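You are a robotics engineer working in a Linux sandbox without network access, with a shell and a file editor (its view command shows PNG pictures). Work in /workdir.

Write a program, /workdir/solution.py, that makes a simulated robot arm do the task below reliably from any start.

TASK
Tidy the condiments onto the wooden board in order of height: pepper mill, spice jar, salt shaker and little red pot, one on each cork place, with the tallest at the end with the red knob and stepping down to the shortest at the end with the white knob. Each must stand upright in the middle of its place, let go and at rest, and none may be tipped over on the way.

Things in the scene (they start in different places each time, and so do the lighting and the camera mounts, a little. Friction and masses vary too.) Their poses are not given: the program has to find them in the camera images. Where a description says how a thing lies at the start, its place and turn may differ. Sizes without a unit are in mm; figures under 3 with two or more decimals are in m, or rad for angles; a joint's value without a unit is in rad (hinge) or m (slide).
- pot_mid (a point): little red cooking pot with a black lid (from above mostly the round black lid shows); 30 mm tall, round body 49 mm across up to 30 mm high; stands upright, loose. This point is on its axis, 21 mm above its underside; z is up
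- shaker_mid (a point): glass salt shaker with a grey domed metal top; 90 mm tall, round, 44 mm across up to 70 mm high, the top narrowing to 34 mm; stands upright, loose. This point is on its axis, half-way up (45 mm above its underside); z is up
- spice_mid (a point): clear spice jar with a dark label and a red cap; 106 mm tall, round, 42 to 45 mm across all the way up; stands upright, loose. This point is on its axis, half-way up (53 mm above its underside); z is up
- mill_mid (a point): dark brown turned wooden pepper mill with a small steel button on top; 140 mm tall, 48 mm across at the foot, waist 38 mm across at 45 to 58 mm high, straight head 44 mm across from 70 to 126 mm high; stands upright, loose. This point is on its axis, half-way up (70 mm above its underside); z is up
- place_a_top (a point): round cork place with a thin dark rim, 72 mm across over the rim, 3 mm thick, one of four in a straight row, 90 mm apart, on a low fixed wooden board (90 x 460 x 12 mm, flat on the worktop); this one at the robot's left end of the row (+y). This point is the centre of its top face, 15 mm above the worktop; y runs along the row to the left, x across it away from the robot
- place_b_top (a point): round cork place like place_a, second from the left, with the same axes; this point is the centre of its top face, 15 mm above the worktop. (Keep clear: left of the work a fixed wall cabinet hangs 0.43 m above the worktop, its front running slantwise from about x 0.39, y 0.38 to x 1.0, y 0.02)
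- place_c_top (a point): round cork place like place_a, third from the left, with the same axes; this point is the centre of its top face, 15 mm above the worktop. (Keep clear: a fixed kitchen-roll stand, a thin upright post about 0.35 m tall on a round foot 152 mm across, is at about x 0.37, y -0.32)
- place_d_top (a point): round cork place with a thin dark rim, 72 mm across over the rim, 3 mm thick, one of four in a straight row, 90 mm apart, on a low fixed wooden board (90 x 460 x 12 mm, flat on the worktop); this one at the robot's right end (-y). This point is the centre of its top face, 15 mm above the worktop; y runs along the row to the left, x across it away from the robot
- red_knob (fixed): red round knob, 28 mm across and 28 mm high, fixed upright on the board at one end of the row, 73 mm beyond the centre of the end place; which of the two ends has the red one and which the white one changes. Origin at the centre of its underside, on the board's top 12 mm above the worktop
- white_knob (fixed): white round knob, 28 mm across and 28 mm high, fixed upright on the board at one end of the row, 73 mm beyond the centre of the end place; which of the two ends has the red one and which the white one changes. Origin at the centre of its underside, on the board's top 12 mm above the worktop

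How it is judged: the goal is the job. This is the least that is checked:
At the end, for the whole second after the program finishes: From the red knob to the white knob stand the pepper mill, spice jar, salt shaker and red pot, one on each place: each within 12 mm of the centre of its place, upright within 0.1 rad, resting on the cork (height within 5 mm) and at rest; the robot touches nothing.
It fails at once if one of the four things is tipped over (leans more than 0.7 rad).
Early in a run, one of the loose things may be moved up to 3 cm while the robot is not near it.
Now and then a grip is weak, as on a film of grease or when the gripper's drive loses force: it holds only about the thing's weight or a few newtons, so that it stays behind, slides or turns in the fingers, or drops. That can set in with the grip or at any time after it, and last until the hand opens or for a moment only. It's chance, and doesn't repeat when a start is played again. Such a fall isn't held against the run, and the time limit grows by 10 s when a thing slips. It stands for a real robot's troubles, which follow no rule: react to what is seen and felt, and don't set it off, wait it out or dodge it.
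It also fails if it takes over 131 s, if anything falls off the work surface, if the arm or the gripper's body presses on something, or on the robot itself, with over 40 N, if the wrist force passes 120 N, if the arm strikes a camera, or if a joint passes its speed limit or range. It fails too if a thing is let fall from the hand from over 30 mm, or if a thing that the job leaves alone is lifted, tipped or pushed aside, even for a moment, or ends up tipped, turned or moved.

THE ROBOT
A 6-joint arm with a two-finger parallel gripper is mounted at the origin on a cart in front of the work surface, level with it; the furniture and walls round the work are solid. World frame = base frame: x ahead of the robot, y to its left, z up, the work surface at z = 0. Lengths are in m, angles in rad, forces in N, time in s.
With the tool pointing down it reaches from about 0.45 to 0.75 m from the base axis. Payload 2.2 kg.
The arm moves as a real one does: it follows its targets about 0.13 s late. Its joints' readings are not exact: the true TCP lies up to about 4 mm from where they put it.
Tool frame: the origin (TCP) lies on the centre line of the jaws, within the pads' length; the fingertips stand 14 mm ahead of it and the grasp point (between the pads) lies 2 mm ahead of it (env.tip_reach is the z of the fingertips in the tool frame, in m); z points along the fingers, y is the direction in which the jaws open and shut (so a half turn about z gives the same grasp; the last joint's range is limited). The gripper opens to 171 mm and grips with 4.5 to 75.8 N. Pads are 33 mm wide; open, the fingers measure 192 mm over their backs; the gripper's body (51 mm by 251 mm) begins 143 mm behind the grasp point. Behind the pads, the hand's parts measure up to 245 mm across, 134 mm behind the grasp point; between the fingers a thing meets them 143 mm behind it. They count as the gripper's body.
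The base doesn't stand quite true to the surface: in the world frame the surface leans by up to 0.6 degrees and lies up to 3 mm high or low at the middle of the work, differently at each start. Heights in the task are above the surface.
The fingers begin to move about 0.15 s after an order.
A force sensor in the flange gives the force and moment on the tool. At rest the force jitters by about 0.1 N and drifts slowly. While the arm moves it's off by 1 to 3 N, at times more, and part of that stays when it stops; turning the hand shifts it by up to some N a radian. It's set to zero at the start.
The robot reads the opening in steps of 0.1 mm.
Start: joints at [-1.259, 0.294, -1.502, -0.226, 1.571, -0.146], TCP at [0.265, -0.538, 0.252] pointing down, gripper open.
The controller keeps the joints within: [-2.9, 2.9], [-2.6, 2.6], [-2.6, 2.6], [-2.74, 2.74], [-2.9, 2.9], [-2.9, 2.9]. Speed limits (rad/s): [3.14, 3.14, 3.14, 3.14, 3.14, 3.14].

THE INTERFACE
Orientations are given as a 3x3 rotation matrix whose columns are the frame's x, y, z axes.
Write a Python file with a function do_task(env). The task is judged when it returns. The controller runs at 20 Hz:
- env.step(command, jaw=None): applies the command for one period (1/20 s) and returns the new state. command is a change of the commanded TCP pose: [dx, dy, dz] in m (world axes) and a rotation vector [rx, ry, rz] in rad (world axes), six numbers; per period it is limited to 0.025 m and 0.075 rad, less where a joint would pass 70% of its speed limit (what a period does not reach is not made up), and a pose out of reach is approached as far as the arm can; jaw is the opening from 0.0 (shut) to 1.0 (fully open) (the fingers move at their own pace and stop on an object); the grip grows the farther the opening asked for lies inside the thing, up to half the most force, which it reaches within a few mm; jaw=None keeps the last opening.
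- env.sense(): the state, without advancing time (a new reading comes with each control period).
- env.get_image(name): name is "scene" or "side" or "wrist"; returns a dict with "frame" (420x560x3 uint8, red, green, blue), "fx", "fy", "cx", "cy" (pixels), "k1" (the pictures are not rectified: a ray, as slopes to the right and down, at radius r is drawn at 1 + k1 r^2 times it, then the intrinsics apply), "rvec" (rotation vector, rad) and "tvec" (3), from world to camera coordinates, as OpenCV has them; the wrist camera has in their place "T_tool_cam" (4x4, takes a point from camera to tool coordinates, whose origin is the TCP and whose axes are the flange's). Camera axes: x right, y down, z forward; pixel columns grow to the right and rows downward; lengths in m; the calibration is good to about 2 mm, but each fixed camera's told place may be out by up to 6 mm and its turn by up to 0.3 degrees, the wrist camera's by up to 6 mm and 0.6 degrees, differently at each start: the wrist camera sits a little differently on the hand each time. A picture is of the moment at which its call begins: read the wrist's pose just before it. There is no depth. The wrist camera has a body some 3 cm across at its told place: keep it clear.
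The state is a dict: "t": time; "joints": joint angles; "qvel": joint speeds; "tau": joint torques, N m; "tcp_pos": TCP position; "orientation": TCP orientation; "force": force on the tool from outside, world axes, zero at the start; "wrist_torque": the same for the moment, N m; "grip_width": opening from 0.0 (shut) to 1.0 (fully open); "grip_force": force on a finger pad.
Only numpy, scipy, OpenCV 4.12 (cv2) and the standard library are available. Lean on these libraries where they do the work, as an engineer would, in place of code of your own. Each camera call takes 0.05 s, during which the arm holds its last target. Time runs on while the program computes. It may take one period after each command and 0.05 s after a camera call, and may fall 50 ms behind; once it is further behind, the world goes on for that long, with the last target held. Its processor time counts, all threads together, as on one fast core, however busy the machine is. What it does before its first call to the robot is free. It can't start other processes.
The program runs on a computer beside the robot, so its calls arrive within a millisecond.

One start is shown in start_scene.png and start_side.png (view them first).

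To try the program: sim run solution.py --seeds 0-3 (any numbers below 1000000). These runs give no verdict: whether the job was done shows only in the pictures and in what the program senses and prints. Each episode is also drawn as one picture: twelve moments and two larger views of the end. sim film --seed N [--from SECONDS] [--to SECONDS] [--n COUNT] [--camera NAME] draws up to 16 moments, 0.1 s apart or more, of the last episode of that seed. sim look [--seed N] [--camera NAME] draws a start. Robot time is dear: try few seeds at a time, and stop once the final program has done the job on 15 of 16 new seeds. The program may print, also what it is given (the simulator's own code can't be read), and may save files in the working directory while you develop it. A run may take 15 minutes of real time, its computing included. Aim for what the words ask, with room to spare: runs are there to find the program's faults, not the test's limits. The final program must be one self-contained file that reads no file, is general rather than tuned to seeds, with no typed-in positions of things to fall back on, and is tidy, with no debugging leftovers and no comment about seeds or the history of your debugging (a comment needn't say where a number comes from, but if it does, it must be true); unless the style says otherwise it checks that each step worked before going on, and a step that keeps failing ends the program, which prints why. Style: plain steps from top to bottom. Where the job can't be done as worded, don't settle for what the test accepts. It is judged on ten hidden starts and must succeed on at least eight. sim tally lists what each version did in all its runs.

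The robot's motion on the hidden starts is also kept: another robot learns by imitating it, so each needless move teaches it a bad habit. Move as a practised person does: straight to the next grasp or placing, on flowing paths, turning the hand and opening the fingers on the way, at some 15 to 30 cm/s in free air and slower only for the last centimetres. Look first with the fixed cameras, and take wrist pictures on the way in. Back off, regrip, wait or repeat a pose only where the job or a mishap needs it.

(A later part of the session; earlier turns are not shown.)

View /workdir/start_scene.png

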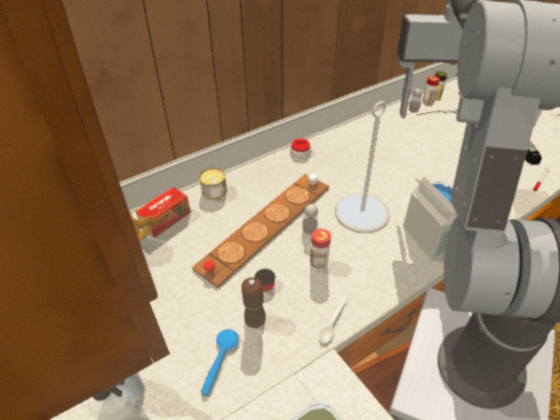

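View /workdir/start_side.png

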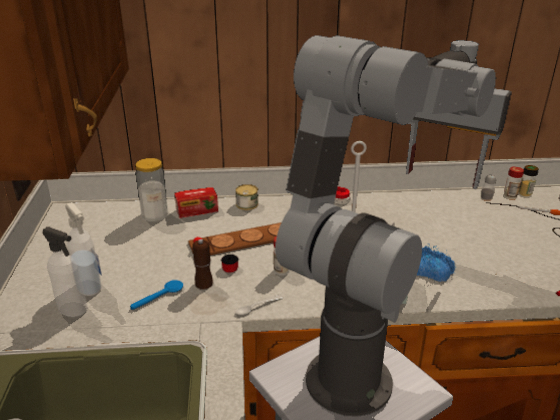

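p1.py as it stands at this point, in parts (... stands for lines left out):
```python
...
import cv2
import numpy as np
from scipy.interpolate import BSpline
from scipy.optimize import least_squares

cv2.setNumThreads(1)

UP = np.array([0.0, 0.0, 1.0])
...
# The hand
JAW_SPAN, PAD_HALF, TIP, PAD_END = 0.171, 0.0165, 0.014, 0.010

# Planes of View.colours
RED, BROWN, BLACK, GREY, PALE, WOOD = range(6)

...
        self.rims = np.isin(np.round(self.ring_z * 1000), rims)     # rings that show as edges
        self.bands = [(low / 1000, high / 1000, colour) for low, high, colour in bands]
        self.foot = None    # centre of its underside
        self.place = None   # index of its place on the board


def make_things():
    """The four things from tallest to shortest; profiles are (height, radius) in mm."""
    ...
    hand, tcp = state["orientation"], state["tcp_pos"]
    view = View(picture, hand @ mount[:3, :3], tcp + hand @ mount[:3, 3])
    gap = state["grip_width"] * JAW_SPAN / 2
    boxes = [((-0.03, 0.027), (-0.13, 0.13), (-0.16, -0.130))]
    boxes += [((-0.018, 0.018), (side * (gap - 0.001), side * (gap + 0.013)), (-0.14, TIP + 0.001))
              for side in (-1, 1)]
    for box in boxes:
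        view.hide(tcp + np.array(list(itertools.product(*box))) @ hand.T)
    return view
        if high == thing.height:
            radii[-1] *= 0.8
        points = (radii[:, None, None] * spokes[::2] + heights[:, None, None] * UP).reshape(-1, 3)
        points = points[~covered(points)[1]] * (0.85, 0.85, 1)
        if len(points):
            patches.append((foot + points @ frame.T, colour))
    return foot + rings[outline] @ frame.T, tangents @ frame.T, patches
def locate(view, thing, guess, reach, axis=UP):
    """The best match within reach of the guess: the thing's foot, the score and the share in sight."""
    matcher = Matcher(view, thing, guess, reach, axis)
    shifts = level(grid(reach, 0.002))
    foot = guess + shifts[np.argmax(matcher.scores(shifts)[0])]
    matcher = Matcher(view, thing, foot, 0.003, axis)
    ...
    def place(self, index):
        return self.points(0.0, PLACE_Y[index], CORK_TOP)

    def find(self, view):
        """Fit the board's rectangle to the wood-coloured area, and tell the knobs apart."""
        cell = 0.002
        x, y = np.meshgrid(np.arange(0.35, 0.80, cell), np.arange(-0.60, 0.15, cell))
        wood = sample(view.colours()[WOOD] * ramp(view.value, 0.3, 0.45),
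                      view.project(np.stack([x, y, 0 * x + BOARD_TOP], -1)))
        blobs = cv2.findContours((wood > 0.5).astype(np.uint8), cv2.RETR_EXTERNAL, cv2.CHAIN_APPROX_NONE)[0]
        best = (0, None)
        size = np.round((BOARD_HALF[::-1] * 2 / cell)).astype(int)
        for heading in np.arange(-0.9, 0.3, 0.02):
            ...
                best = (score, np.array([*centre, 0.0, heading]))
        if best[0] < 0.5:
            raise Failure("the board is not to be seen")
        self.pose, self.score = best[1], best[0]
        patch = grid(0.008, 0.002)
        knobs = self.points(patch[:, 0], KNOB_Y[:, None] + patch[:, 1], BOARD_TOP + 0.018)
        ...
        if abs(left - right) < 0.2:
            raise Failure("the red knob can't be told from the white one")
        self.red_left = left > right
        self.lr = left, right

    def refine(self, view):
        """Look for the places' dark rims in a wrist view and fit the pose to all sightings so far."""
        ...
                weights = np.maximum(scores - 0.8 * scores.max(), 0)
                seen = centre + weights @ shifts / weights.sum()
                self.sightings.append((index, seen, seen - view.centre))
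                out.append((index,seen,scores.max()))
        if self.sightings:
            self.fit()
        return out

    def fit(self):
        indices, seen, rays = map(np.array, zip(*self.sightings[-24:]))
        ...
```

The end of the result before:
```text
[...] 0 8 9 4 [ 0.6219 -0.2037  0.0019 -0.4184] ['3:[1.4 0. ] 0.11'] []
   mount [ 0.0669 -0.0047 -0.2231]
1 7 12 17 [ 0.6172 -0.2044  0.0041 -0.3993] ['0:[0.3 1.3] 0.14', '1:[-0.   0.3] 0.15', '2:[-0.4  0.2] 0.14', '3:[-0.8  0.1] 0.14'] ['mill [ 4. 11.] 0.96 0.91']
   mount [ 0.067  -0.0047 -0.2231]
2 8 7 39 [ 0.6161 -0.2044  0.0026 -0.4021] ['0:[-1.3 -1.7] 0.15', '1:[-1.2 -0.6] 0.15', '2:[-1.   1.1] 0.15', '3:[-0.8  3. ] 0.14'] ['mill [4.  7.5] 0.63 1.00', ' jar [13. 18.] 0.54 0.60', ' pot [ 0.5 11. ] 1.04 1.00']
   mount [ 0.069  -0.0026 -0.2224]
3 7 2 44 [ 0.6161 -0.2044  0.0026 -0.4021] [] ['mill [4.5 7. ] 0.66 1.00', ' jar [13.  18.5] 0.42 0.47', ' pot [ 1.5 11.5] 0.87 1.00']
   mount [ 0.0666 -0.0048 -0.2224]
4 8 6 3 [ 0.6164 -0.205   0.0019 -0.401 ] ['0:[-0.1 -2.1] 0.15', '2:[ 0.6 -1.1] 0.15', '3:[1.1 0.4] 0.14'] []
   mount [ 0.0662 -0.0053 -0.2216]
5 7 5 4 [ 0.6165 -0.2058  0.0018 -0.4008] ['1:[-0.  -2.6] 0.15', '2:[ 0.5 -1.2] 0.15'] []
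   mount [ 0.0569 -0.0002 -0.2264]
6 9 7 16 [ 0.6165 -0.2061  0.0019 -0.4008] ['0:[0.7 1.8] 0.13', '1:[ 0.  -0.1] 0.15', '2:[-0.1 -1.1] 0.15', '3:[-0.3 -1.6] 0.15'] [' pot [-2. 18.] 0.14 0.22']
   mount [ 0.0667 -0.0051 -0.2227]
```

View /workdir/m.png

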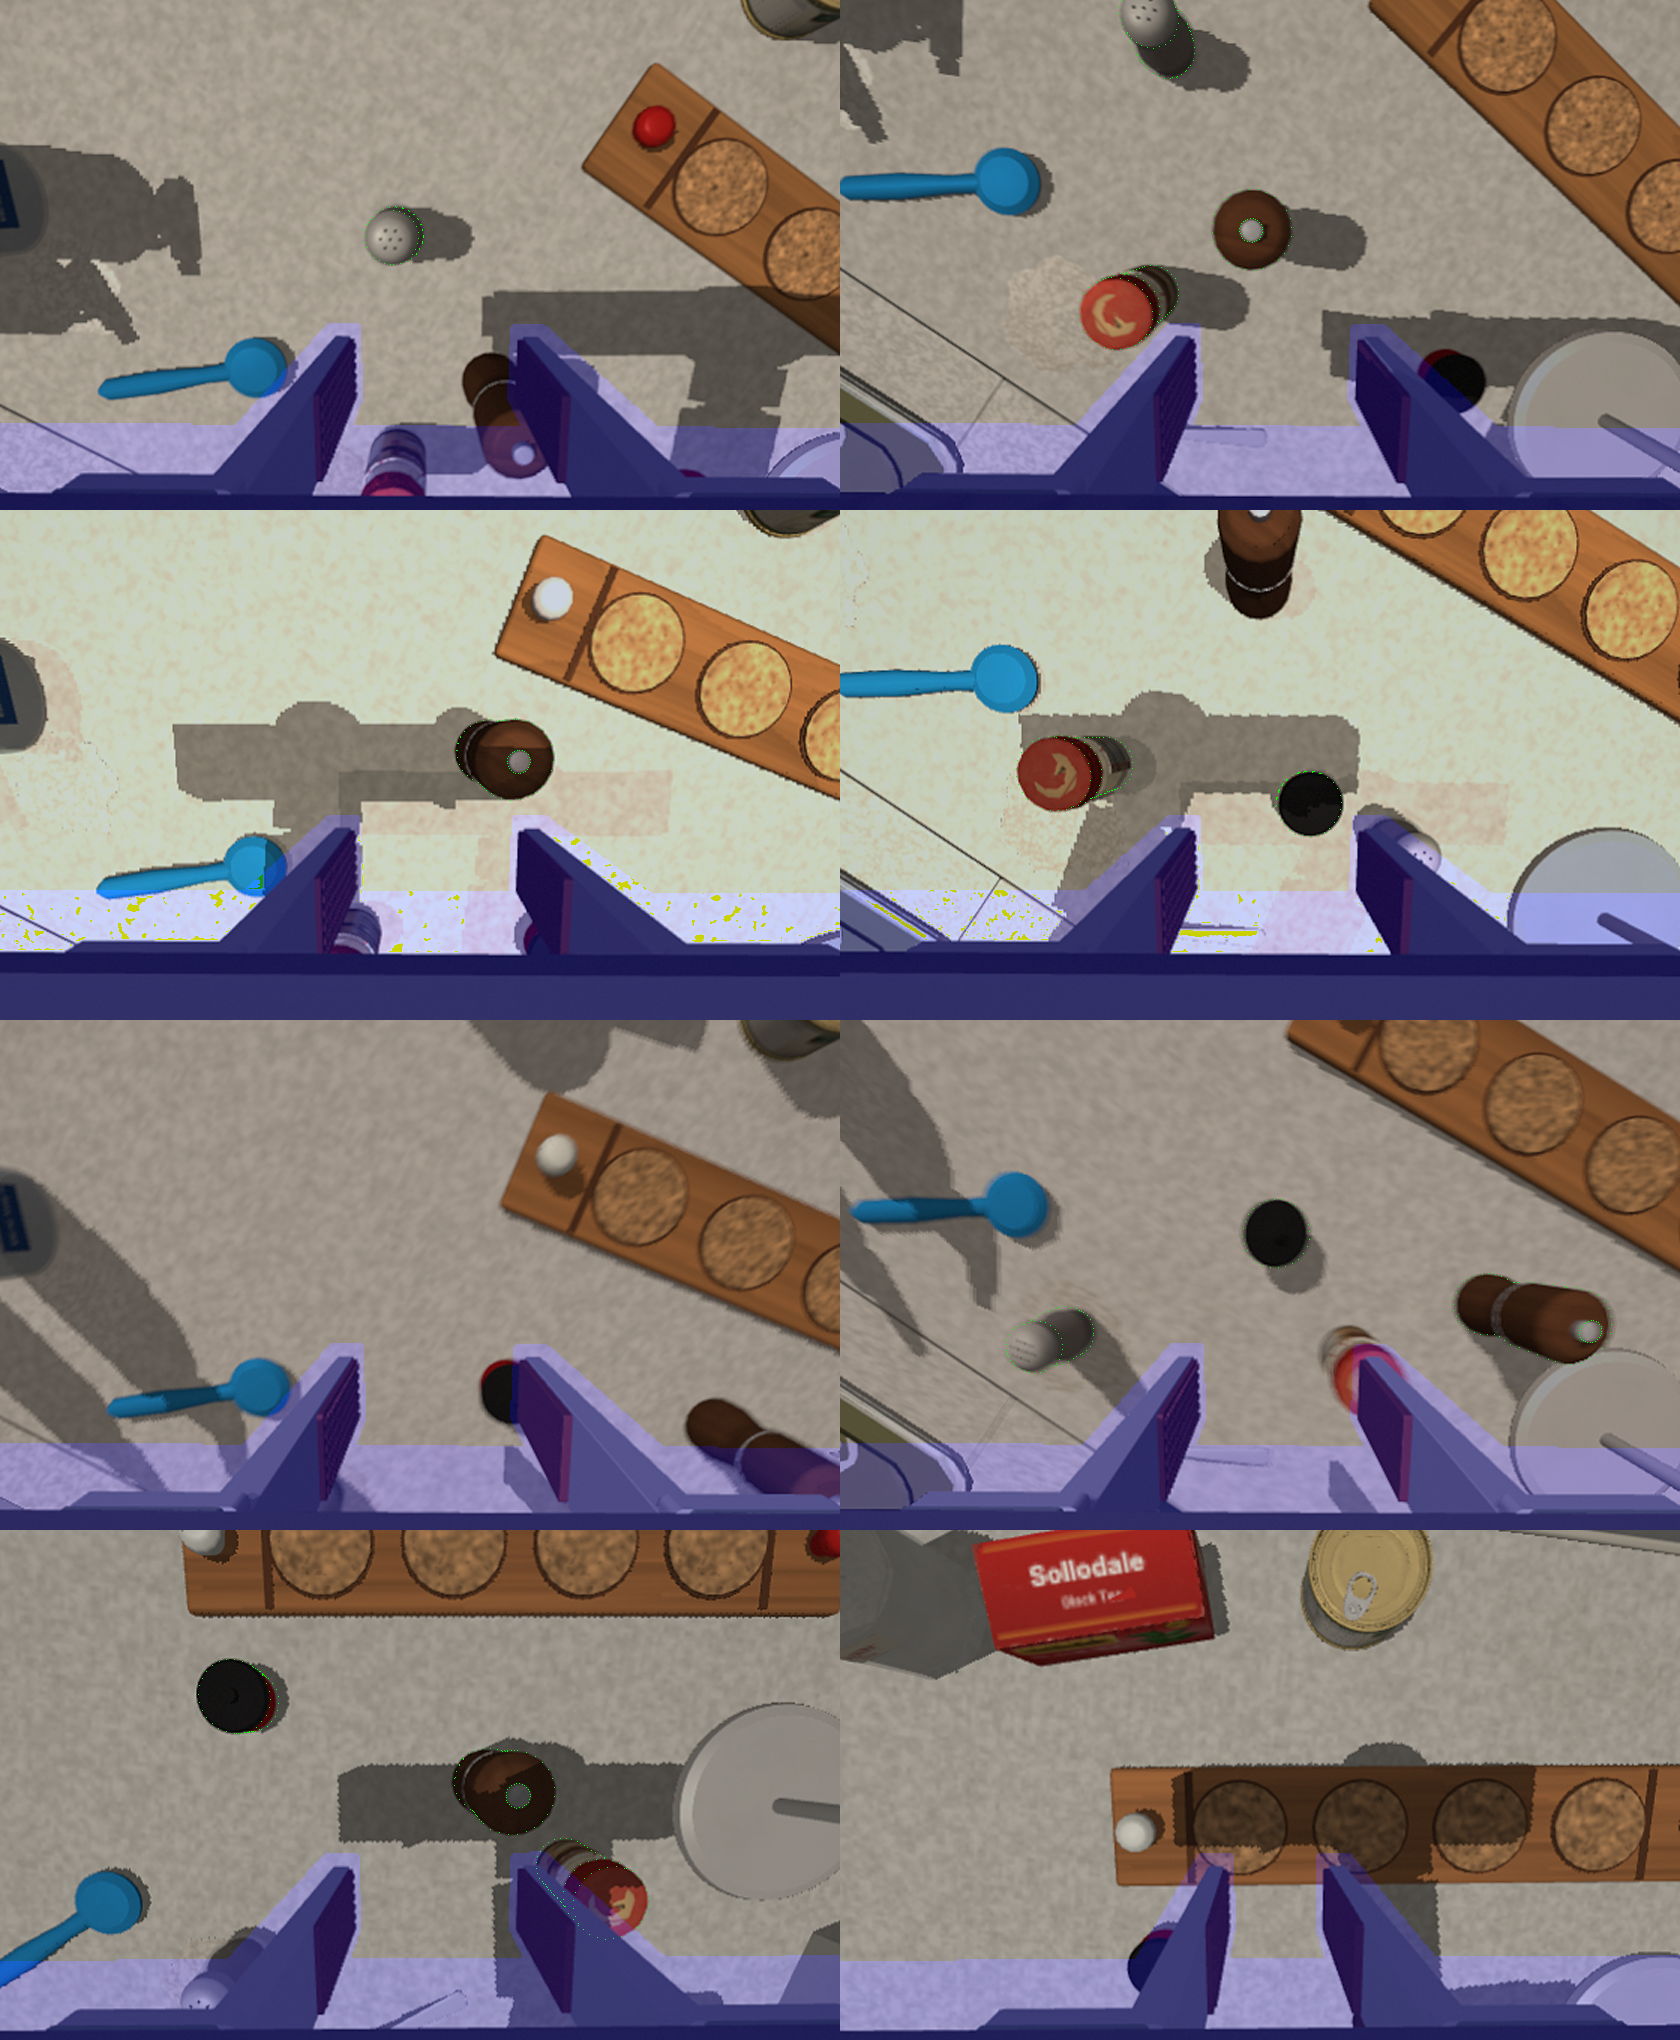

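```bash
cd /workdir; python3 - <<'E'
s=open('p1.py').read()
s=s.replace("""    boxes = [((-0.03, 0.027), (-0.13, 0.13), (-0.16, -0.130))]
    boxes += [((-0.018, 0.018), (side * (gap - 0.001), side * (gap + 0.013)), (-0.14, TIP + 0.001))
              for side in (-1, 1)]
""","""    boxes = [((-0.06, 0.0255), (-0.13, 0.13), (-0.16, -0.141))]
    for side in (-1, 1):
        boxes.append(((-PAD_HALF, PAD_HALF), (side * gap, side * (gap + 0.012)), (-0.14, PAD_END + 0.002)))
        boxes.append(((-0.02, 0.02), (side * gap, side * (gap + 0.05)), (-0.14, -0.132)))
""")
s=s.replace("""        points = points[~covered(points)[1]] * (0.85, 0.85, 1)
""","""        sight = eye - points
        facing = (sight * points)[:, :2].sum(1) > 0.2 * np.linalg.norm(sight, axis=1) * np.hypot(*points.T[:2])
        points = points[~covered(points)[1] & (facing | (points[:, 2] > thing.height - 0.017))] * (0.85, 0.85, 1)
""")
s=s.replace("shifts = level(grid(reach, 0.002))","shifts = level(grid(reach, 0.003 if reach > 0.02 else 0.002))")
s=s.replace("        blobs = cv2.findContours((wood > 0.5).astype(np.uint8), cv2.RETR_EXTERNAL, cv2.CHAIN_APPROX_NONE)[0]\n","")
s=s.replace("self.pose, self.score = best[1], best[0]","self.pose = best[1]").replace("        self.lr = left, right\n","").replace("        out=[]\n","").replace("                out.append((index,seen,scores.max()))\n","").replace("        return out\n","")
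s=s.replace("from scipy.optimize import least_squares\n","from scipy.optimize import least_squares\nfrom scipy.spatial.transform import Rotation\n")
s=s.replace("""# Planes of View""","""OPENING = 0.074         # between the pads on the way to a grasp and after letting go

# The arm.  A pose is (x, y, z, yaw, tilt): the TCP, the heading of the tool's x axis, and the
# lean of the hand towards that heading, about the jaws' level axis.
START = np.array([0.265, -0.538, 0.252, -1.113, 0.0])
SHOULDER, UPPER_ARM, FOREARM = 0.3192, 0.3147, 0.2872
WRIST_OFFSET, WRIST_LINK, HAND_LENGTH = 0.0874, 0.2224, 0.3036
PERIOD = 0.05

# Fixed furniture to keep clear of
POST, POST_TOP, POST_RADIUS, STAND_RADIUS = np.array([0.37, -0.32]), 0.352, 0.019, 0.076
CABINET_CORNER, CABINET_INWARD, CABINET_UNDERSIDE = np.array([0.39, 0.38]), np.array([0.508, 0.861]), 0.43

# Planes of View""")
s=s.replace("""        self.place = None   # index of its place on the board
""","""        self.place = None   # index of its place on the board
        self.doubt = 0.0    # how far it may be from where it is believed to stand
""")
open('p1.py','w').write(s)
E
cat > p2.py <<'E'


# ---------------------------------------------------------------- room for the arm

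def hand_axes(poses):
    """Rotation matrices of the tool for one pose or an array of them."""
    yaw, tilt = poses[..., 3], poses[..., 4]
    y = np.stack([np.sin(yaw), -np.cos(yaw), 0 * yaw], -1)
    z = -np.stack([np.sin(tilt) * np.cos(yaw), np.sin(tilt) * np.sin(yaw), np.cos(tilt)], -1)
    return np.stack([np.cross(y, z), y, z], -1)


class Links:
    """Inverse kinematics for an array of poses: where the links lie, and the joint angles."""

    def __init__(self, poses):
        self.hand = hand_axes(poses)
        finger = self.hand[:, :, 2]
        self.wrist = poses[:, :3] - HAND_LENGTH * finger
        x, y, _ = self.wrist.T
        swing = np.arctan2(y, x) - np.arcsin(np.minimum(WRIST_OFFSET / np.hypot(x, y), 1))
        ahead = level(np.column_stack([np.cos(swing), np.sin(swing)]))
        self.left = np.cross(UP, ahead)
        link = np.cross(finger, self.left)
        link /= np.linalg.norm(link, axis=1, keepdims=True)
        self.knuckle = self.wrist - WRIST_LINK * link - WRIST_OFFSET * self.left     # the forearm's end
        out, up = (self.knuckle * ahead).sum(1), self.knuckle[:, 2] - SHOULDER
        self.stretch = np.hypot(out, up)
        bend = np.arccos(np.clip((self.stretch ** 2 - UPPER_ARM ** 2 - FOREARM ** 2) / (2 * UPPER_ARM * FOREARM), -1, 1))
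        lean = np.arctan2(out, up) - np.arctan2(FOREARM * np.sin(bend), UPPER_ARM + FOREARM * np.cos(bend))
        self.elbow = UPPER_ARM * np.sin(lean)[:, None] * ahead + (SHOULDER + UPPER_ARM * np.cos(lean))[:, None] * UP
        pitch = np.arctan2((link * ahead).sum(1), link[:, 2])
        self.joints = np.column_stack([
            swing, lean, -bend, pitch - lean - bend, np.arccos((finger * self.left).sum(1)),
            np.arctan2(-(self.hand[:, :, 1] * link).sum(1), (self.hand[:, :, 0] * link).sum(1))])

    def spheres(self):
        """Centres and radii of spheres round the forearm, the wrist and the last joint."""
        parts = [(self.knuckle, (self.knuckle + self.elbow) / 2, 0.050, 0.056, 5),
                 (self.knuckle - 0.02 * self.left, self.knuckle + 0.09 * self.left, 0.050, 0.050, 5),
                 (self.knuckle + WRIST_OFFSET * self.left, self.wrist, 0.048, 0.038, 9),
                 (self.wrist - 0.02 * self.hand[:, :, 2], self.wrist + 0.05 * self.hand[:, :, 2], 0.036, 0.036, 3)]
        return (np.concatenate([np.linspace(a, b, n, axis=1) for a, b, _, _, n in parts], 1),
                np.concatenate([np.linspace(a, b, n) for _, _, a, b, n in parts]))


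def hand_spheres(opening):
    """Spheres (x, y, z, radius) in the tool frame round the fingers, the gripper's body and the camera."""
    fingers = [(x, side * (opening / 2 + 0.0055), z, 0.006)
               for z in (TIP - 0.005, -0.02, -0.055, -0.095) for side in (-1, 1) for x in (-0.012, 0.012)]
    body = [(0, y, z, 0.031) for z in (-0.16, -0.21) for y in np.linspace(-0.112, 0.112, 9)]
    return np.array(fingers + body + [(0.065, 0, -0.225, 0.025)])


def gap_to_cylinders(centres, cylinders):
    """Distances from points to upright cylinders (x, y, radius, top); negative inside."""
    x, y, radius, top = cylinders.T[:, :, None, None].astype(np.float32)
    across = np.sqrt((centres[0] - x) ** 2 + (centres[1] - y) ** 2) - radius
    above = centres[2] - top
    return np.sqrt(np.maximum(across, 0) ** 2 + np.maximum(above, 0) ** 2) + np.minimum(np.maximum(across, above), 0)


def clearances(poses, board, cylinders, load=None):
    """The room left at each pose: one column for each obstacle and each limit of the arm.

    load is the radius of a thing in the hand and the depth of its underside below the TCP.
    """
    links = Links(poses)
    spheres = hand_spheres(OPENING)
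    hand = (poses[:, :3, None] + links.hand @ spheres[:, :3].T).transpose(1, 0, 2).astype(np.float32)
    radii = spheres[:, 3].astype(np.float32)
    loose = (gap_to_cylinders(hand, cylinders) - radii).min(2)
    if load is not None:
        across = np.hypot(poses[:, 0] - cylinders[:, :1], poses[:, 1] - cylinders[:, 1:2]) - cylinders[:, 2:3]
        loose = np.minimum(loose, np.maximum(across - load[0], poses[:, 2] - load[1] - cylinders[:, 3:]))

    tips = hand[:, :, :4].transpose(1, 2, 0) - board.pose[:3]
    across, along = (np.abs(tips @ (board.points(*unit, 0) - board.pose[:3])) for unit in ((1, 0), (0, 1)))
    beside = np.maximum(across - BOARD_HALF[0], along - BOARD_HALF[1]) - 0.006
    wood = np.where(tips[..., 2] < BOARD_TOP + 0.007, beside, 1).min(1)

    arm, arm_radii = links.spheres()
    x, y, z = np.concatenate([hand, arm.transpose(2, 0, 1).astype(np.float32)], 2)
    radii = np.append(radii, arm_radii).astype(np.float32)
    over = np.maximum(z - (POST_TOP - POST_RADIUS), 0)
    post = (np.sqrt((x - POST[0]) ** 2 + (y - POST[1]) ** 2 + over ** 2) - radii).min(1) - POST_RADIUS
    front = CABINET_CORNER @ CABINET_INWARD - x * CABINET_INWARD[0] - y * CABINET_INWARD[1]
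    cabinet = (np.maximum(front, CABINET_UNDERSIDE - z) - radii).min(1)
    return np.column_stack([*loose, wood, post - 0.003, cabinet - 0.015,
                            2 * (0.598 - links.stretch), links.stretch - 0.18,
                            0.1 * (2.7 - np.abs(links.joints[:, 5]))])


def crowding(room):
    """The cost of scant room, as metres of detour that are worth making to avoid it."""
    return (0.2 * (np.maximum(0.02 - room, 0) / 0.01) ** 2 + 3 * (room < 0.002)).sum(-1)


def raised(pose, height):
    return pose + np.array([0, 0, height, 0, 0])


def arc_weights(count):
    """Weights of five control points along a quadratic spline, and the share of the turn made."""
    along = np.linspace(0, 1, count)
    weights = BSpline.design_matrix(along, [0, 0, 0, 1 / 3, 2 / 3, 1, 1, 1], 2).toarray()
    turn = ramp(along, 0.05, 0.85)
    return weights, turn * turn * (3 - 2 * turn)


class Route:
    """A way from pose to pose: straight up, an arc that may swerve, and straight down."""

    def __init__(self, start, goal, rise, fall, bulge, swerve):
        self.start, self.goal = start, goal
        self.first, self.last = raised(start, rise), raised(goal, fall)
        chord = (goal - start)[:3] * (1, 1, 0)
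        span = np.linalg.norm(chord)
        lift = min(bulge, span) if span < 0.05 else bulge
        top = max(self.first[2] + (lift if rise else 0), self.last[2] + lift)
        over_first = self.first[:3] + UP * (top - self.first[2] if rise else 0)
        over_last = self.last[:3] + UP * (top - self.last[2])
        if rise:        # keep the two shoulders in proportion to their ends
            over_first[2] = (top + self.first[2] + lift) / 2
        over_last[2] = (top + self.last[2] + lift) / 2
        middle = (over_first + over_last) / 2 + swerve * np.cross(chord, UP) / max(span, 0.15)
        middle[2] = top
        self.controls = np.array([self.first[:3], over_first, middle, over_last, self.last[:3]])

    def poses(self, weights, turn, straight):
        arc = np.column_stack([weights @ self.controls,
                               self.first[3:] + turn[:, None] * (self.last - self.first)[3:]])
        share = np.arange(straight)[:, None] / straight
        return np.concatenate([self.start + share * (self.first - self.start), arc,
                               self.goal + share[::-1] * (self.last - self.goal)])


COARSE_ARC, FINE_ARC = arc_weights(22), arc_weights(120)


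def plan_route(start, goal, rise, fall, room_at, bulges, swerves=(0, -0.06, 0.06, -0.13, 0.13), climbing=0.0):
    """The cheapest route, its cost and the least room on it."""
    best = None
    for bulge in bulges:
        routes = [Route(start, goal, rise, fall, bulge, swerve) for swerve in swerves]
        poses = np.array([route.poses(*COARSE_ARC, 2) for route in routes])
        room = room_at(poses.reshape(-1, 5)).reshape(*poses.shape[:2], -1)
        lengths = np.linalg.norm(np.diff(poses[..., :3], axis=1), axis=2).sum(1) + climbing * bulge
        costs = lengths + crowding(room.min(1))
        pick = np.argmin(costs)
        if best is None or costs[pick] < best[1]:
            best = routes[pick], costs[pick], room[pick].min()
        if lengths.min() + crowding(room[0, [0, -1]].min(0)) > best[1] - 0.02:
            break       # a higher arc can't do better
    return best


# ---------------------------------------------------------------- moving

class Arm:
    """Sends poses to the robot and keeps its latest state."""

    def __init__(self, env):
        self.env, self.pose, self.state = env, START.copy(), env.sense()
        self.opening = OPENING
        self.mount = calibrate_mount(env.get_image("wrist"), self.state)

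    def step(self, pose=None):
        change = np.zeros(5) if pose is None else pose - self.pose
        change /= max(1, np.linalg.norm(change[:3]) / 0.024, np.linalg.norm(change[3:]) / 0.073)
        turn = Rotation.from_matrix(hand_axes(self.pose + change) @ hand_axes(self.pose).T).as_rotvec()
        self.state = self.env.step(np.append(change[:3], turn), self.opening / JAW_SPAN)
        self.pose = self.pose + change

    def look(self):
        self.state = self.env.sense()
        return wrist_view(self.env.get_image("wrist"), self.state, self.mount)

    def measured_pose(self):
        _, (jaw_x, jaw_y, _), finger = self.state["orientation"].T
        yaw = self.pose[3] + (np.arctan2(jaw_x, -jaw_y) - self.pose[3] + np.pi) % (2 * np.pi) - np.pi
        tilt = np.arctan2(-finger[0] * np.cos(yaw) - finger[1] * np.sin(yaw), -finger[2])
        return np.array([*self.state["tcp_pos"], yaw, tilt])

    @property
    def gap(self):
        return self.state["grip_width"] * JAW_SPAN


class Move:
    """Runs along a route at a smooth pace, while its end may be corrected."""

    def __init__(self, arm, route, speed, end_speed=0.0):
        self.arm, self.route = arm, route
        poses = route.poses(*FINE_ARC, 20)
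        share = np.concatenate([np.zeros(20), FINE_ARC[1], np.ones(20)])
        changes = np.diff(poses, axis=0)
        lengths = np.max([np.linalg.norm(changes[:, :3], axis=1),
                          np.linalg.norm(changes[:, 3:], axis=1) * speed / 0.95,
                          np.abs(np.diff(Links(poses).joints, axis=0)).max(1) * speed / 1.25], axis=0) + 1e-7
        bends = np.linalg.norm(np.diff(changes[:, :3] / lengths[:, None], axis=0), axis=1)
        bends[np.minimum(lengths[1:], lengths[:-1]) < 1e-6] = 0
        limits = np.sqrt(1.2 * (lengths[1:] + lengths[:-1]) / 2 / (bends + 1e-9))
        speeds = np.concatenate([[0], np.clip(limits, 0.05, speed), [end_speed]])
        for i, length in enumerate(lengths):
            speeds[i + 1] = min(speeds[i + 1], np.sqrt(speeds[i] ** 2 + 2 * 0.8 * length))
        for i in reversed(range(len(lengths))):
            speeds[i] = min(speeds[i], np.sqrt(speeds[i + 1] ** 2 + 2 * (0.3 if i > 138 else 0.7) * lengths[i]))
        self.times = np.append(0, np.cumsum(2 * lengths / (speeds[1:] + speeds[:-1])))
        self.table = np.column_stack([poses, share])
        self.descent = self.times[-21]      # when the straight way down begins
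        self.clock, self.rate, self.held_back = 0.0, 1.0, False
        self.correction, self.applied = np.zeros(3), np.zeros(3)
        self.steps, self.owed = 0, 0.0

    @property
    def lagging(self):
        return np.linalg.norm(self.correction - self.applied)

    @property
    def done(self):
        return self.clock >= self.times[-1] and self.lagging < 0.001

    def advance(self, look_every):
        """Go on for one period; every few periods take a wrist picture and return its view."""
        self.steps += 1
        looking = self.steps % look_every == 0
        span = PERIOD * (1.5 if looking else 1) + self.owed     # spread the picture's time over two steps
        self.owed = PERIOD / 2 if looking else 0.0
        self.rate = min(self.rate + 0.25, 1)
        if self.held_back and self.clock <= self.descent:
            self.rate = min(self.rate, np.sqrt((self.descent - self.clock) / 0.15))
            self.clock = min(self.clock + self.rate * span, self.descent)
        else:
            self.clock += self.rate * span
        self.applied += (self.correction - self.applied) * min(0.4, 0.005 / (self.lagging + 1e-9))
        *pose, share = (np.interp(self.clock, self.times, column) for column in self.table.T)
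        self.arm.step(pose + np.append(share * self.applied, (0, 0)))
        return self.arm.look() if looking else None
E
cat > p3.py <<'E'


# ---------------------------------------------------------------- what is known, and what to do next

class Kitchen:
    """What is known of the board and the things on the worktop."""

    def __init__(self, env):
        self.env = env
        view = fixed_view(env, "scene")
        self.eye = view.centre
        self.board = Board(view)
        self.things = make_things()
        for rank, thing in enumerate(self.things):
            thing.place = rank if self.board.red_left else 3 - rank
        x, y = np.meshgrid(np.arange(0.3, 0.7, 0.015), np.arange(-0.25, 0.22, 0.015))
        blue = sample(view.redness + view.yellowness, view.project(np.stack([x, y, 0 * x + 0.01], -1))) < -0.3
        self.clutter = np.column_stack([x[blue], y[blue]])
        self.survey(view)

    def survey(self, view):
        """Find in a scene view the things that no wrist picture has shown yet."""
        mill, jar, shaker, pot = self.things
        bias = self.board.pose[:3] - self.board.prior[:3]       # from this camera's frame to the hand's
        for thing in (jar, mill, pot, shaker):
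            if thing.foot is None:
                foot, score, _ = search(view, thing)
                if score > 0.36:
                    thing.foot, thing.doubt = foot + bias, 0.03
            elif thing.doubt > 0.02:
                foot, score, _ = locate(view, thing, (thing.foot - bias) * (1, 1, 0), 0.039)
                if score > 0.45:
                    thing.foot, thing.doubt = foot + bias, 0.008
            if thing is not jar:
                for known in (jar, thing):
                    if known.foot is not None:
                        view.hide(shape_points(known, known.foot - bias, UP, view.centre)[0])

    def update(self, view, held=None):
        """Correct the board and the things that show in a wrist view; return those things."""
        if view.centre[1] < 0.0 or len(self.board.sightings) < 8:
            self.board.refine(view)
        seen = []
        for thing in self.things:
            if thing is held or thing.foot is None or np.hypot(*(thing.foot - view.centre)[:2]) > 0.28:
                continue
            if sample(view.open, view.project(thing.foot + UP * thing.height + level(grid(0.02, 0.02)))[None]).mean() < 0.5:
                continue
            guess = np.append(thing.foot[:2], self.ground(thing.foot))
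            foot, score, shown = locate(view, thing, guess, 0.048 if thing.doubt > 0.02 else 0.036)
            if score > 0.5 and shown > 0.6:
                thing.foot, thing.doubt = foot, 0.0
                seen.append(thing)
        return seen

    def ground(self, point):
        """The height of whatever a thing would stand on at the point."""
        return self.board.pose[2] + (CORK_TOP if self.board.inset(point) > 0 else 0.0)

    def miss(self, thing):
        """How far the thing stands from the middle of its place."""
        return np.inf if thing.foot is None else np.hypot(*(thing.foot - self.board.place(thing.place))[:2])

    def room(self, skip=None, load=None, sure=False):
        """A function that gives the clearances of poses among the obstacles as now known."""
        floor = self.board.pose[2]
        cylinders = [(*self.board.points(0.0, y, 0.0)[:2], 0.014, floor + 0.040) for y in KNOB_Y]
        cylinders.append((*POST, STAND_RADIUS - 0.005, floor + 0.002))
        known = [thing for thing in self.things if thing.foot is not None]
        for thing in self.things:
            if thing.foot is None:      # it must be hidden behind a taller one
                for screen in known:
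                    if screen.height > thing.height and self.board.inset(screen.foot) < 0:
                        behind = (screen.foot - self.eye)[:2]
                        spot = screen.foot[:2] + 0.1 * behind / np.linalg.norm(behind)
                        cylinders.append((*spot, 0.045, floor + thing.height))
            elif thing is not skip:
                radius = thing.radius + (0 if sure else thing.doubt / 2)
                cylinders.append((*thing.foot[:2], radius, thing.foot[2] + thing.height))
        pot = self.things[3]
        if pot.foot is not None and len(self.clutter):      # only the pot is gripped low enough to meet it
            nearest = np.argsort(np.linalg.norm(self.clutter - pot.foot[:2], axis=1))[:3]
            cylinders += [(*spot, 0.008, floor + 0.015) for spot in self.clutter[nearest]]
        cylinders = np.array(cylinders)
        return lambda poses: clearances(poses, self.board, cylinders, load)


YAWS = np.radians(np.arange(-110, 91, 10))
TILTS = np.radians([0, 10, 16, 20, 24, 28, 32, 36, -16, -24, -32])
LIFT, HOVER = 0.020, 0.012      # straight way up from a grasp, and down on to the cork
CARRY_BULGES = (0.012, 0.035, 0.07, 0.11, 0.15)


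def grasp_height(thing, tilt):
    """The TCP's height above the thing's underside, keeping the fingertips' corners off the ground."""
    return np.maximum(thing.grasp_height, 0.006 + TIP * np.cos(tilt) + PAD_HALF * np.sin(np.abs(tilt)))


def headroom(thing, pose):
    """How far the hand must rise from a grasp for the fingertips to clear the thing."""
    return thing.height - grasp_height(thing, pose[4]) + TIP + 0.012


def stances(kitchen, thing, foot, tilts):
    """Poses that hold the thing with its foot there, for the tilts and all yaws, and their costs."""
    tilt, yaw = np.meshgrid(tilts, YAWS, indexing="ij")
    poses = np.stack(np.broadcast_arrays(*foot[:2], foot[2] + grasp_height(thing, tilt), yaw, tilt), -1)
    flat = poses.reshape(-1, 5)
    room_at = kitchen.room(skip=thing)
    room = np.minimum(room_at(flat), room_at(raised(flat, 0.035)))
    return poses, crowding(room).reshape(yaw.shape)


def choose_grasp(kitchen, thing, now):
    """The grasp that suits both the picking and the placing: its cost, and the two poses."""
    best = None
    for tilts in (TILTS[:1], TILTS[1:]):
        picks, pick_costs = stances(kitchen, thing, thing.foot, tilts)
        places, place_costs = stances(kitchen, thing, kitchen.board.place(thing.place), tilts)
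        pick_costs += 0.04 * np.abs(YAWS - now[3]) + 0.03 * YAWS ** 2
        pick_costs += (0.4 * np.abs(tilts) + 0.1 * (tilts < 0))[:, None]
        costs = pick_costs[:, :, None] + place_costs[:, None] + 0.06 * np.abs(YAWS[:, None] - YAWS)
        tilt, pick, place = np.unravel_index(np.argmin(costs), costs.shape)
        if best is None or costs.min() < best[0]:
            best = costs.min(), picks[tilt, pick], places[tilt, place]
        if best[0] < 0.2:
            break
    return best


def plan_carry(kitchen, thing, pick, place):
    load = (thing.radius, grasp_height(thing, pick[4]))
    return plan_route(pick, place, LIFT, HOVER, kitchen.room(skip=thing, load=load), CARRY_BULGES, climbing=3)


def choose_next(kitchen, todo, now):
    """The thing to fetch next and its grasp: from the right end on, unless it is hemmed in."""
    options = []
    for rank, thing in enumerate(sorted(todo, key=lambda thing: -thing.place)):
        cost, pick, place = choose_grasp(kitchen, thing, now)
        route, carry_cost, _ = plan_carry(kitchen, thing, pick, place)
        unavoidable = crowding(kitchen.room(skip=thing)(place[None])[0, -6:])
        detour = carry_cost - np.linalg.norm((pick - place)[:3]) - unavoidable
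        options.append((detour + 0.15 * rank, rank, thing, pick))
        if min(options)[0] < 0.15 * (rank + 2):
            break
    return min(options)[2:]


def plan_reach(kitchen, thing, start, pick, rise):
    """The route to a grasp; from the start pose it goes round the outside of the post, over the board."""
    outside = not kitchen.board.passed
    swerves = (0.08, 0.14, 0.2, 0.26, 0.32) if outside else (0, -0.06, 0.06, -0.13, 0.13)
    return plan_route(start, pick, rise, headroom(thing, pick) + 0.012, kitchen.room(skip=thing),
                      (0.035, 0.07, 0.11, 0.16), swerves)
E
python3 - <<'E'
s=open('/workdir/p1.py').read()
s=s.replace('''    def find(self, view):''','''    def inset(self, point):
        """How far inside the board's edge the point lies; negative outside."""
        cos, sin = np.cos(self.pose[3]), np.sin(self.pose[3])
        x, y = point[0] - self.pose[0], point[1] - self.pose[1]
        return min(BOARD_HALF - np.abs([cos * x + sin * y, cos * y - sin * x]))

    def find(self, view):''')
open('/workdir/p1.py','w').write(s)
E
cat > t3.py <<'E'
import time,sys
exec(open('p1.py').read()+open('p2.py').read()+open('p3.py').read())
np.set_printoptions(precision=3,suppress=True,linewidth=170)
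def mk(seed):
    r=np.random.default_rng(seed);k=Kitchen.__new__(Kitchen);b=k.board=Board.__new__(Board);b.sightings=[]
    n=np.array([.866,-.5]);c=np.array([.6,-.24])+r.uniform(-1,1)*.025*n+r.uniform(-1,1)*.055*np.array([.5,.866])
    b.pose=np.array([*c,0,r.uniform(-.6,-.27)]);b.red_left=r.random()<.7;k.things=make_things();k.clutter=np.array([[.5,.16]])
    P=[]
    for i,t in enumerate(k.things):
        t.place=i if b.red_left else 3-i
        while 1:
            p=np.array([r.uniform(.37,.63),r.uniform(-.23,.13),0])
            if np.hypot(*p[:2])>.40 and b.inset(p)<-.05 and (p-b.pose[:3])[:2]@n<0 and np.hypot(*(p[:2]-POST))>.12 and np.hypot(p[0]-.51,p[1]-.18)>.08 and all(np.linalg.norm(p-q)>.075 for q in P):break
        P.append(p);t.foot=p
    return k
class A:pass
if __name__=='__main__':
  for seed in range(int(sys.argv[1]),int(sys.argv[2])):
    k=mk(seed);now=START;rise=0;todo=list(k.things);k.board.passed=False;L=[]
    while todo:
        t0=time.time();th,pick=choose_next(k,todo,now);ro,c,rm=plan_reach(k,th,now,pick,rise);t1=time.time()-t0;k.board.passed=True
        _,pick,place=choose_grasp(k,th,now);r2,c2,rm2=plan_carry(k,th,pick,place)
        L.append(f"{th.name[-3:]}{th.place} y{np.degrees(pick[3]):.0f}>{np.degrees(place[3]):.0f} t{np.degrees(pick[4]):.0f} rm {rm*1e3:.0f} {rm2*1e3:.0f} h{(r2.controls[2,2]-pick[2])*1e3:.0f} T{Move(A,ro,.28).times[-1]:.1f} {Move(A,r2,.22).times[-1]:.1f} c{t1:.2f}"+(' !!!' if min(rm,rm2)<.006 else ''))
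        th.foot=k.board.place(th.place);todo.remove(th);now=place;rise=headroom(th,place)
    print(seed,k.board.place(3)[:2],' | '.join(L))
E
OMP_NUM_THREADS=1 python3 t3.py 0 50
```

```text
0 [ 0.519 -0.378] pot3 y-60>-80 t28 rm 20 18 h39 T3.3 2.2 c0.06 | ker2 y-40>-40 t0 rm 12 12 h39 T2.5 1.9 c0.02 | jar1 y10>10 t0 rm 12 24 h39 T2.6 2.0 c0.02 | ill0 y10>10 t0 rm 14 20 h39 T2.6 1.9 c0.02
1 [ 0.554 -0.312] ill3 y-40>-40 t0 rm 22 18 h39 T3.0 1.9 c0.03 | jar2 y-30>-30 t0 rm 14 18 h39 T2.4 1.6 c0.01 | ker1 y-30>-30 t0 rm 16 20 h39 T2.5 2.0 c0.01 | pot0 y10>10 t0 rm 18 18 h39 T2.1 1.3 c0.01
2 [ 0.535 -0.381] pot3 y-20>-70 t24 rm 19 16 h39 T3.5 2.7 c0.02 | ker2 y-30>-30 t0 rm 13 17 h39 T2.9 2.2 c0.02 | jar1 y20>20 t0 rm 18 26 h39 T2.4 1.6 c0.01 | ill0 y20>20 t0 rm 16 18 h39 T2.3 1.5 c0.01
3 [ 0.523 -0.382] pot3 y-60>-70 t24 rm 30 18 h62 T3.7 3.0 c0.03 | ker2 y-20>-20 t0 rm 13 21 h39 T2.6 2.3 c0.01 | jar1 y-20>-20 t0 rm 18 22 h39 T1.9 1.2 c0.01 | ill0 y-20>-20 t10 rm 16 18 h39 T2.3 1.7 c0.02
4 [ 0.583 -0.38 ] ker2 y-10>-10 t10 rm -8 21 h39 T3.7 2.5 c0.06 !!! | pot3 y50>90 t24 rm 17 13 h62 T2.6 2.8 c0.04 | jar1 y40>40 t0 rm 13 24 h39 T2.9 2.2 c0.01 | ill0 y40>40 t0 rm 16 25 h39 T2.0 1.3 c0.01
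5 [ 0.574 -0.341] pot3 y20>20 t24 rm 6 18 h39 T3.6 2.7 c0.03 | ker2 y20>20 t0 rm 13 18 h39 T2.1 1.3 c0.01 | jar1 y20>20 t10 rm 18 28 h39 T3.0 2.6 c0.02 | ill0 y20>20 t0 rm 15 20 h39 T2.2 2.2 c0.01
6 [ 0.531 -0.376] ker2 y20>40 t10 rm 16 19 h39 T2.9 1.8 c0.06 | pot3 y70>70 t20 rm 17 18 h62 T2.4 2.4 c0.02 | jar1 y40>40 t0 rm 13 21 h62 T2.8 2.1 c0.02 | ill0 y40>40 t0 rm 16 23 h39 T2.0 1.2 c0.02
7 [ 0.582 -0.332] pot3 y-10>80 t16 rm 22 14 h39 T3.2 2.5 c0.05 | ker2 y40>40 t0 rm 13 25 h39 T2.2 1.6 c0.02 | jar1 y40>40 t0 rm 18 40 h39 T2.1 1.3 c0.02 | ill0 y40>40 t0 rm 16 32 h39 T2.6 2.0 c0.02
8 [ 0.555 -0.308] ill3 y-40>-40 t0 rm 23 23 h39 T3.0 1.7 c0.03 | jar2 y-30>-30 t10 rm 14 18 h39 T2.5 2.0 c0.04 | ker1 y10>10 t0 rm 15 20 h39 T2.3 1.8 c0.02 | pot0 y20>20 t0 rm 18 23 h39 T2.0 1.5 c0.02
9 [ 0.552 -0.394] ill3 y-40>-40 t0 rm 1 12 h39 T3.7 3.0 c0.04 !!! | jar2 y-20>-20 t10 rm 12 17 h39 T2.2 1.3 c0.04 | ker1 y-20>-20 t0 rm 15 19 h39 T2.7 2.0 c0.02 | pot0 y20>20 t0 rm 18 19 h39 T2.4 1.9 c0.02
10 [ 0.56  -0.407] ker2 y-40>-40 t16 rm 22 22 h39 T3.5 2.8 c0.11 | jar1 y-40>-40 t0 rm 17 20 h39 T2.8 2.2 c0.07 | ill0 y-20>-20 t0 rm 16 20 h39 T2.0 1.5 c0.07 | pot3 y-10>-70 t20 rm 14 12 h137 T2.6 3.6 c0.05
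11 [ 0.531 -0.355] pot3 y20>70 t10 rm 21 17 h39 T3.1 2.1 c0.04 | ker2 y40>40 t0 rm 13 30 h39 T2.4 1.8 c0.02 | jar1 y40>40 t0 rm 18 18 h39 T2.1 1.7 c0.02 | ill0 y40>40 t0 rm 16 23 h39 T2.7 2.1 c0.02
12 [ 0.545 -0.307] pot3 y20>50 t10 rm 26 19 h39 T3.7 3.0 c0.05 | ker2 y40>40 t0 rm 13 24 h39 T2.3 1.7 c0.02 | jar1 y40>40 t0 rm 18 48 h39 T2.5 1.8 c0.02 | ill0 y40>40 t0 rm 16 19 h39 T2.1 1.9 c0.02
13 [ 0.591 -0.343] pot3 y20>30 t24 rm 21 21 h39 T3.2 2.1 c0.04 | ker2 y30>30 t0 rm 13 17 h39 T2.9 2.5 c0.02 | jar1 y30>30 t0 rm 17 25 h39 T1.8 1.4 c0.02 | ill0 y30>30 t10 rm 16 28 h39 T2.8 2.3 c0.04
14 [ 0.558 -0.387] ill3 y-40>-40 t10 rm 60 35 h39 T3.3 2.3 c0.04 | jar2 y-20>-20 t10 rm 13 17 h39 T2.9 2.3 c0.03 | ker1 y-20>-20 t0 rm 15 20 h39 T2.8 2.3 c0.02 | pot0 y20>20 t10 rm 18 20 h39 T2.6 2.2 c0.04
15 [ 0.563 -0.334] ker2 y-40>-40 t0 rm 24 15 h39 T3.6 2.5 c0.08 | jar1 y20>20 t0 rm 18 20 h39 T2.6 1.2 c0.04 | ill0 y20>20 t0 rm 16 24 h39 T2.0 2.0 c0.04 | pot3 y20>90 t10 rm 14 15 h39 T2.5 3.0 c0.03
16 [ 0.526 -0.362] pot3 y-10>70 t16 rm 17 20 h39 T2.9 2.4 c0.03 | ker2 y40>40 t0 rm 13 17 h39 T2.2 1.6 c0.01 | jar1 y40>40 t0 rm 15 15 h39 T2.7 2.1 c0.01 | ill0 y40>40 t0 rm 16 20 h39 T2.5 1.7 c0.01
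17 [ 0.542 -0.404] jar1 y-40>-40 t0 rm 25 25 h39 T3.2 2.0 c0.07 | ill0 y-20>-20 t0 rm 16 18 h39 T2.3 1.8 c0.07 | pot3 y0>-70 t20 rm 14 18 h39 T2.5 2.2 c0.02 | ker2 y-20>-20 t16 rm 13 5 h39 T3.3 3.0 c0.03 !!!
18 [ 0.542 -0.335] pot3 y20>70 t10 rm 23 18 h39 T3.6 2.7 c0.02 | jar1 y40>40 t0 rm 13 72 h39 T2.0 1.3 c0.04 | ker2 y40>40 t0 rm 16 18 h39 T2.4 2.3 c0.02 | ill0 y40>40 t0 rm 18 35 h39 T2.3 1.4 c0.02
19 [ 0.554 -0.315] ker2 y-40>-40 t0 rm 22 22 h39 T3.1 1.6 c0.07 | jar1 y-40>-40 t0 rm 18 20 h39 T2.1 1.3 c0.05 | ill0 y-30>-30 t0 rm 16 18 h39 T2.4 1.9 c0.05 | pot3 y-10>70 t10 rm 14 15 h39 T2.4 2.9 c0.02
20 [ 0.517 -0.353] ker2 y-40>-40 t0 rm 29 29 h39 T3.1 1.8 c0.06 | jar1 y-40>-40 t0 rm 11 11 h39 T3.0 2.8 c0.06 | ill0 y0>0 t0 rm 16 18 h39 T2.3 2.0 c0.05 | pot3 y20>60 t10 rm 14 21 h39 T2.2 2.6 c0.02
21 [ 0.57  -0.363] pot3 y50>90 t20 rm 22 22 h39 T3.4 2.2 c0.02 | ker2 y40>40 t10 rm 13 29 h39 T2.6 2.1 c0.02 | jar1 y40>40 t0 rm 17 18 h39 T2.7 2.1 c0.01 | ill0 y40>40 t0 rm 16 22 h39 T2.0 1.7 c0.01
22 [ 0.505 -0.379] pot3 y70>60 t16 rm 24 16 h39 T3.7 1.6 c0.03 | ker2 y40>40 t0 rm 13 22 h39 T2.9 2.7 c0.01 | jar1 y40>40 t0 rm 18 47 h39 T2.1 1.4 c0.01 | ill0 y40>40 t0 rm 16 33 h39 T2.5 1.9 c0.01
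23 [ 0.545 -0.346] pot3 y20>80 t10 rm 31 19 h39 T2.9 1.9 c0.02 | ker2 y40>40 t0 rm 13 18 h39 T2.3 1.7 c0.01 | jar1 y40>40 t0 rm 18 22 h39 T2.1 1.7 c0.01 | ill0 y40>40 t0 rm 16 30 h39 T2.5 1.8 c0.01
24 [ 0.534 -0.369] ker2 y-40>-40 t0 rm 17 20 h39 T3.0 1.5 c0.05 | jar1 y-40>-40 t0 rm 18 20 h62 T2.6 2.3 c0.04 | ill0 y-20>-20 t0 rm 16 19 h39 T2.2 1.4 c0.06 | pot3 y20>70 t20 rm 14 18 h62 T2.5 3.0 c0.04
25 [ 0.49  -0.396] pot3 y-20>-80 t28 rm 23 20 h39 T3.2 2.5 c0.03 | ker2 y-30>-30 t0 rm 12 22 h39 T2.9 2.5 c0.01 | jar1 y-30>-30 t0 rm 13 23 h39 T2.7 2.1 c0.02 | ill0 y10>10 t10 rm 16 19 h39 T2.3 2.0 c0.02
26 [ 0.511 -0.378] ill3 y-40>-40 t0 rm 33 20 h39 T3.3 2.4 c0.01 | jar2 y-30>-30 t0 rm 14 18 h39 T2.2 1.4 c0.01 | ker1 y-30>-30 t0 rm 16 18 h39 T2.3 1.7 c0.01 | pot0 y10>10 t0 rm 18 19 h39 T2.4 1.9 c0.01
27 [ 0.527 -0.377] pot3 y20>70 t20 rm 25 21 h39 T2.9 1.8 c0.02 | ker2 y60>60 t10 rm 13 21 h39 T3.0 2.7 c0.02 | jar1 y40>40 t10 rm 17 25 h39 T2.3 1.9 c0.02 | ill0 y40>40 t0 rm 15 33 h39 T2.4 1.8 c0.01
28 [ 0.59  -0.339] pot3 y20>30 t20 rm 27 17 h39 T2.9 1.8 c0.02 | ker2 y30>30 t10 rm 13 30 h39 T2.5 2.1 c0.02 | jar1 y30>30 t0 rm 17 33 h39 T2.5 1.9 c0.01 | ill0 y30>30 t0 rm 16 30 h39 T2.5 1.8 c0.01
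29 [ 0.525 -0.351] ker2 y-40>-40 t0 rm 26 29 h39 T3.3 1.9 c0.03 | ill0 y-40>-40 t0 rm 18 35 h39 T2.2 1.5 c0.06 | pot3 y20>20 t0 rm 14 14 h39 T2.7 3.0 c0.01 | jar1 y20>30 t10 rm 14 20 h39 T2.3 1.7 c0.02
30 [ 0.512 -0.354] ker2 y-40>-40 t0 rm 23 31 h39 T3.2 2.0 c0.04 | jar1 y0>0 t0 rm 18 23 h39 T2.2 1.5 c0.04 | pot3 y20>60 t10 rm 16 14 h39 T2.7 3.0 c0.02 | ill0 y40>40 t0 rm 13 21 h39 T3.0 1.7 c0.01
31 [ 0.544 -0.417] pot3 y-60>-70 t20 rm 39 21 h62 T3.3 2.6 c0.03 | ker2 y70>80 t16 rm 13 14 h39 T4.0 2.2 c0.03 | jar1 y40>40 t0 rm 17 31 h39 T2.2 1.4 c0.01 | ill0 y40>40 t0 rm 16 20 h39 T2.4 2.0 c0.01
32 [ 0.527 -0.345] pot3 y20>70 t10 rm 16 16 h39 T2.9 1.8 c0.03 | ker2 y40>40 t0 rm 13 33 h39 T2.0 1.3 c0.01 | jar1 y40>40 t0 rm 18 36 h39 T2.7 2.1 c0.01 | ill0 y40>40 t0 rm 16 29 h39 T2.2 1.7 c0.01
33 [ 0.561 -0.361] ker2 y-70>-70 t0 rm 24 16 h39 T3.0 1.6 c0.05 | ill0 y-40>-40 t0 rm 16 35 h39 T2.2 1.2 c0.05 | jar1 y-40>-50 t0 rm 14 19 h39 T2.3 1.9 c0.04 | pot3 y20>90 t16 rm 16 19 h137 T2.9 3.2 c0.03
34 [ 0.532 -0.309] pot3 y20>40 t10 rm 27 18 h39 T2.9 1.8 c0.03 | ker2 y50>50 t0 rm 13 18 h39 T2.5 1.8 c0.01 | jar1 y40>40 t0 rm 18 42 h39 T2.5 1.8 c0.01 | ill0 y40>40 t0 rm 16 34 h39 T2.3 1.7 c0.01
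35 [ 0.552 -0.369] ill3 y-40>-40 t0 rm 34 15 h39 T3.7 2.9 c0.02 | jar2 y-40>-50 t0 rm 3 20 h39 T3.1 2.5 c0.02 !!! | ker1 y-50>-50 t0 rm 16 21 h39 T2.1 1.4 c0.01 | pot0 y-70>-70 t0 rm 18 20 h39 T2.0 1.7 c0.01
36 [ 0.54 -0.37] pot3 y20>80 t10 rm 19 9 h62 T3.4 2.9 c0.03 | ker2 y40>40 t0 rm 9 17 h39 T2.4 1.8 c0.01 | jar1 y40>40 t0 rm 18 25 h39 T2.0 1.4 c0.01 | ill0 y40>40 t0 rm 16 32 h39 T2.5 1.8 c0.01
37 [ 0.544 -0.343] ill3 y-40>-40 t0 rm 24 33 h39 T3.1 2.1 c0.02 | jar2 y20>20 t0 rm 14 20 h39 T2.7 1.6 c0.01 | ker1 y20>20 t0 rm 16 33 h39 T2.4 1.7 c0.01 | pot0 y20>20 t0 rm 18 26 h39 T2.4 2.0 c0.01
38 [ 0.538 -0.39 ] ker2 y-30>-30 t16 rm 19 22 h39 T3.3 2.2 c0.05 | jar1 y20>20 t0 rm 17 17 h39 T2.5 1.6 c0.04 | ill0 y20>20 t0 rm 16 24 h39 T2.2 1.5 c0.04 | pot3 y20>80 t24 rm 14 17 h137 T2.5 3.3 c0.03
39 [ 0.531 -0.351] pot3 y20>70 t10 rm 20 19 h39 T3.1 2.2 c0.03 | ker2 y40>40 t0 rm 13 22 h39 T2.6 2.0 c0.01 | jar1 y40>40 t0 rm 18 24 h39 T2.2 1.7 c0.01 | ill0 y40>40 t0 rm 16 32 h39 T2.4 1.8 c0.01
40 [ 0.582 -0.357] pot3 y20>30 t24 rm 25 19 h39 T3.5 2.9 c0.03 | ker2 y30>30 t0 rm 13 12 h39 T2.4 1.7 c0.01 | jar1 y30>30 t0 rm 12 30 h39 T2.1 1.4 c0.01 | ill0 y30>30 t0 rm 16 28 h39 T2.5 1.8 c0.01
41 [ 0.563 -0.34 ] ill3 y-40>-40 t0 rm 57 23 h39 T3.1 1.8 c0.02 | jar2 y-30>-30 t0 rm 14 18 h39 T2.6 2.0 c0.01 | ker1 y-30>-30 t0 rm 16 20 h39 T2.6 2.0 c0.01 | pot0 y10>10 t0 rm 18 19 h39 T2.2 1.9 c0.01
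42 [ 0.566 -0.381] pot3 y-60>-80 t24 rm 12 20 h39 T3.1 2.2 c0.03 | ker2 y10>10 t10 rm 13 17 h39 T3.0 2.1 c0.02 | jar1 y10>10 t0 rm 17 22 h39 T2.6 1.9 c0.01 | ill0 y10>10 t0 rm 15 15 h39 T2.9 2.3 c0.01
43 [ 0.506 -0.399] ill3 y-40>-40 t0 rm 33 19 h39 T2.8 1.9 c0.01 | jar2 y-30>-30 t0 rm 14 18 h39 T2.6 2.0 c0.01 | ker1 y-30>-30 t0 rm 15 19 h39 T3.1 2.3 c0.02 | pot0 y-10>10 t0 rm 18 17 h39 T1.9 1.7 c0.02
44 [ 0.51  -0.374] ill3 y-40>-40 t0 rm 21 14 h39 T3.7 2.9 c0.02 | jar2 y-30>-30 t0 rm 14 18 h39 T2.6 1.9 c0.02 | ker1 y-30>-30 t0 rm 16 19 h39 T2.4 1.7 c0.02 | pot0 y20>20 t0 rm 18 22 h39 T2.4 1.9 c0.01
45 [ 0.559 -0.366] ill3 y-30>-30 t0 rm 21 17 h39 T3.5 2.7 c0.01 | jar2 y-20>-20 t0 rm 14 19 h39 T2.7 1.9 c0.01 | ker1 y-20>-20 t0 rm 16 20 h39 T2.7 2.0 c0.01 | pot0 y30>30 t0 rm 16 16 h39 T2.4 2.1 c0.01
46 [ 0.528 -0.408] pot3 y-60>-80 t24 rm 19 15 h39 T3.2 2.2 c0.03 | ker2 y10>10 t16 rm 13 18 h39 T3.0 1.8 c0.03 | jar1 y10>10 t0 rm 17 27 h39 T2.4 1.6 c0.01 | ill0 y10>10 t0 rm 16 24 h39 T2.5 1.9 c0.01
47 [ 0.566 -0.344] pot3 y20>20 t24 rm 19 18 h39 T3.0 2.0 c0.02 | ker2 y20>20 t0 rm 13 17 h39 T2.7 2.2 c0.01 | jar1 y20>20 t0 rm 17 30 h39 T1.9 1.5 c0.02 | ill0 y20>20 t0 rm 16 26 h39 T2.7 2.2 c0.01
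48 [ 0.544 -0.351] pot3 y20>80 t10 rm 26 17 h39 T3.0 2.1 c0.03 | ker2 y40>40 t0 rm 13 23 h39 T2.2 1.6 c0.02 | jar1 y40>40 t0 rm 18 43 h39 T2.2 1.5 c0.01 | ill0 y40>40 t0 rm 16 23 h39 T2.4 1.7 c0.01
49 [ 0.538 -0.348] pot3 y20>70 t16 rm 30 22 h39 T3.3 2.7 c0.03 | ker2 y40>40 t0 rm 13 25 h39 T2.5 2.0 c0.02 | jar1 y40>40 t0 rm 18 40 h39 T1.9 1.3 c0.02 | ill0 y40>40 t0 rm 16 32 h39 T2.6 1.9 c0.02
```

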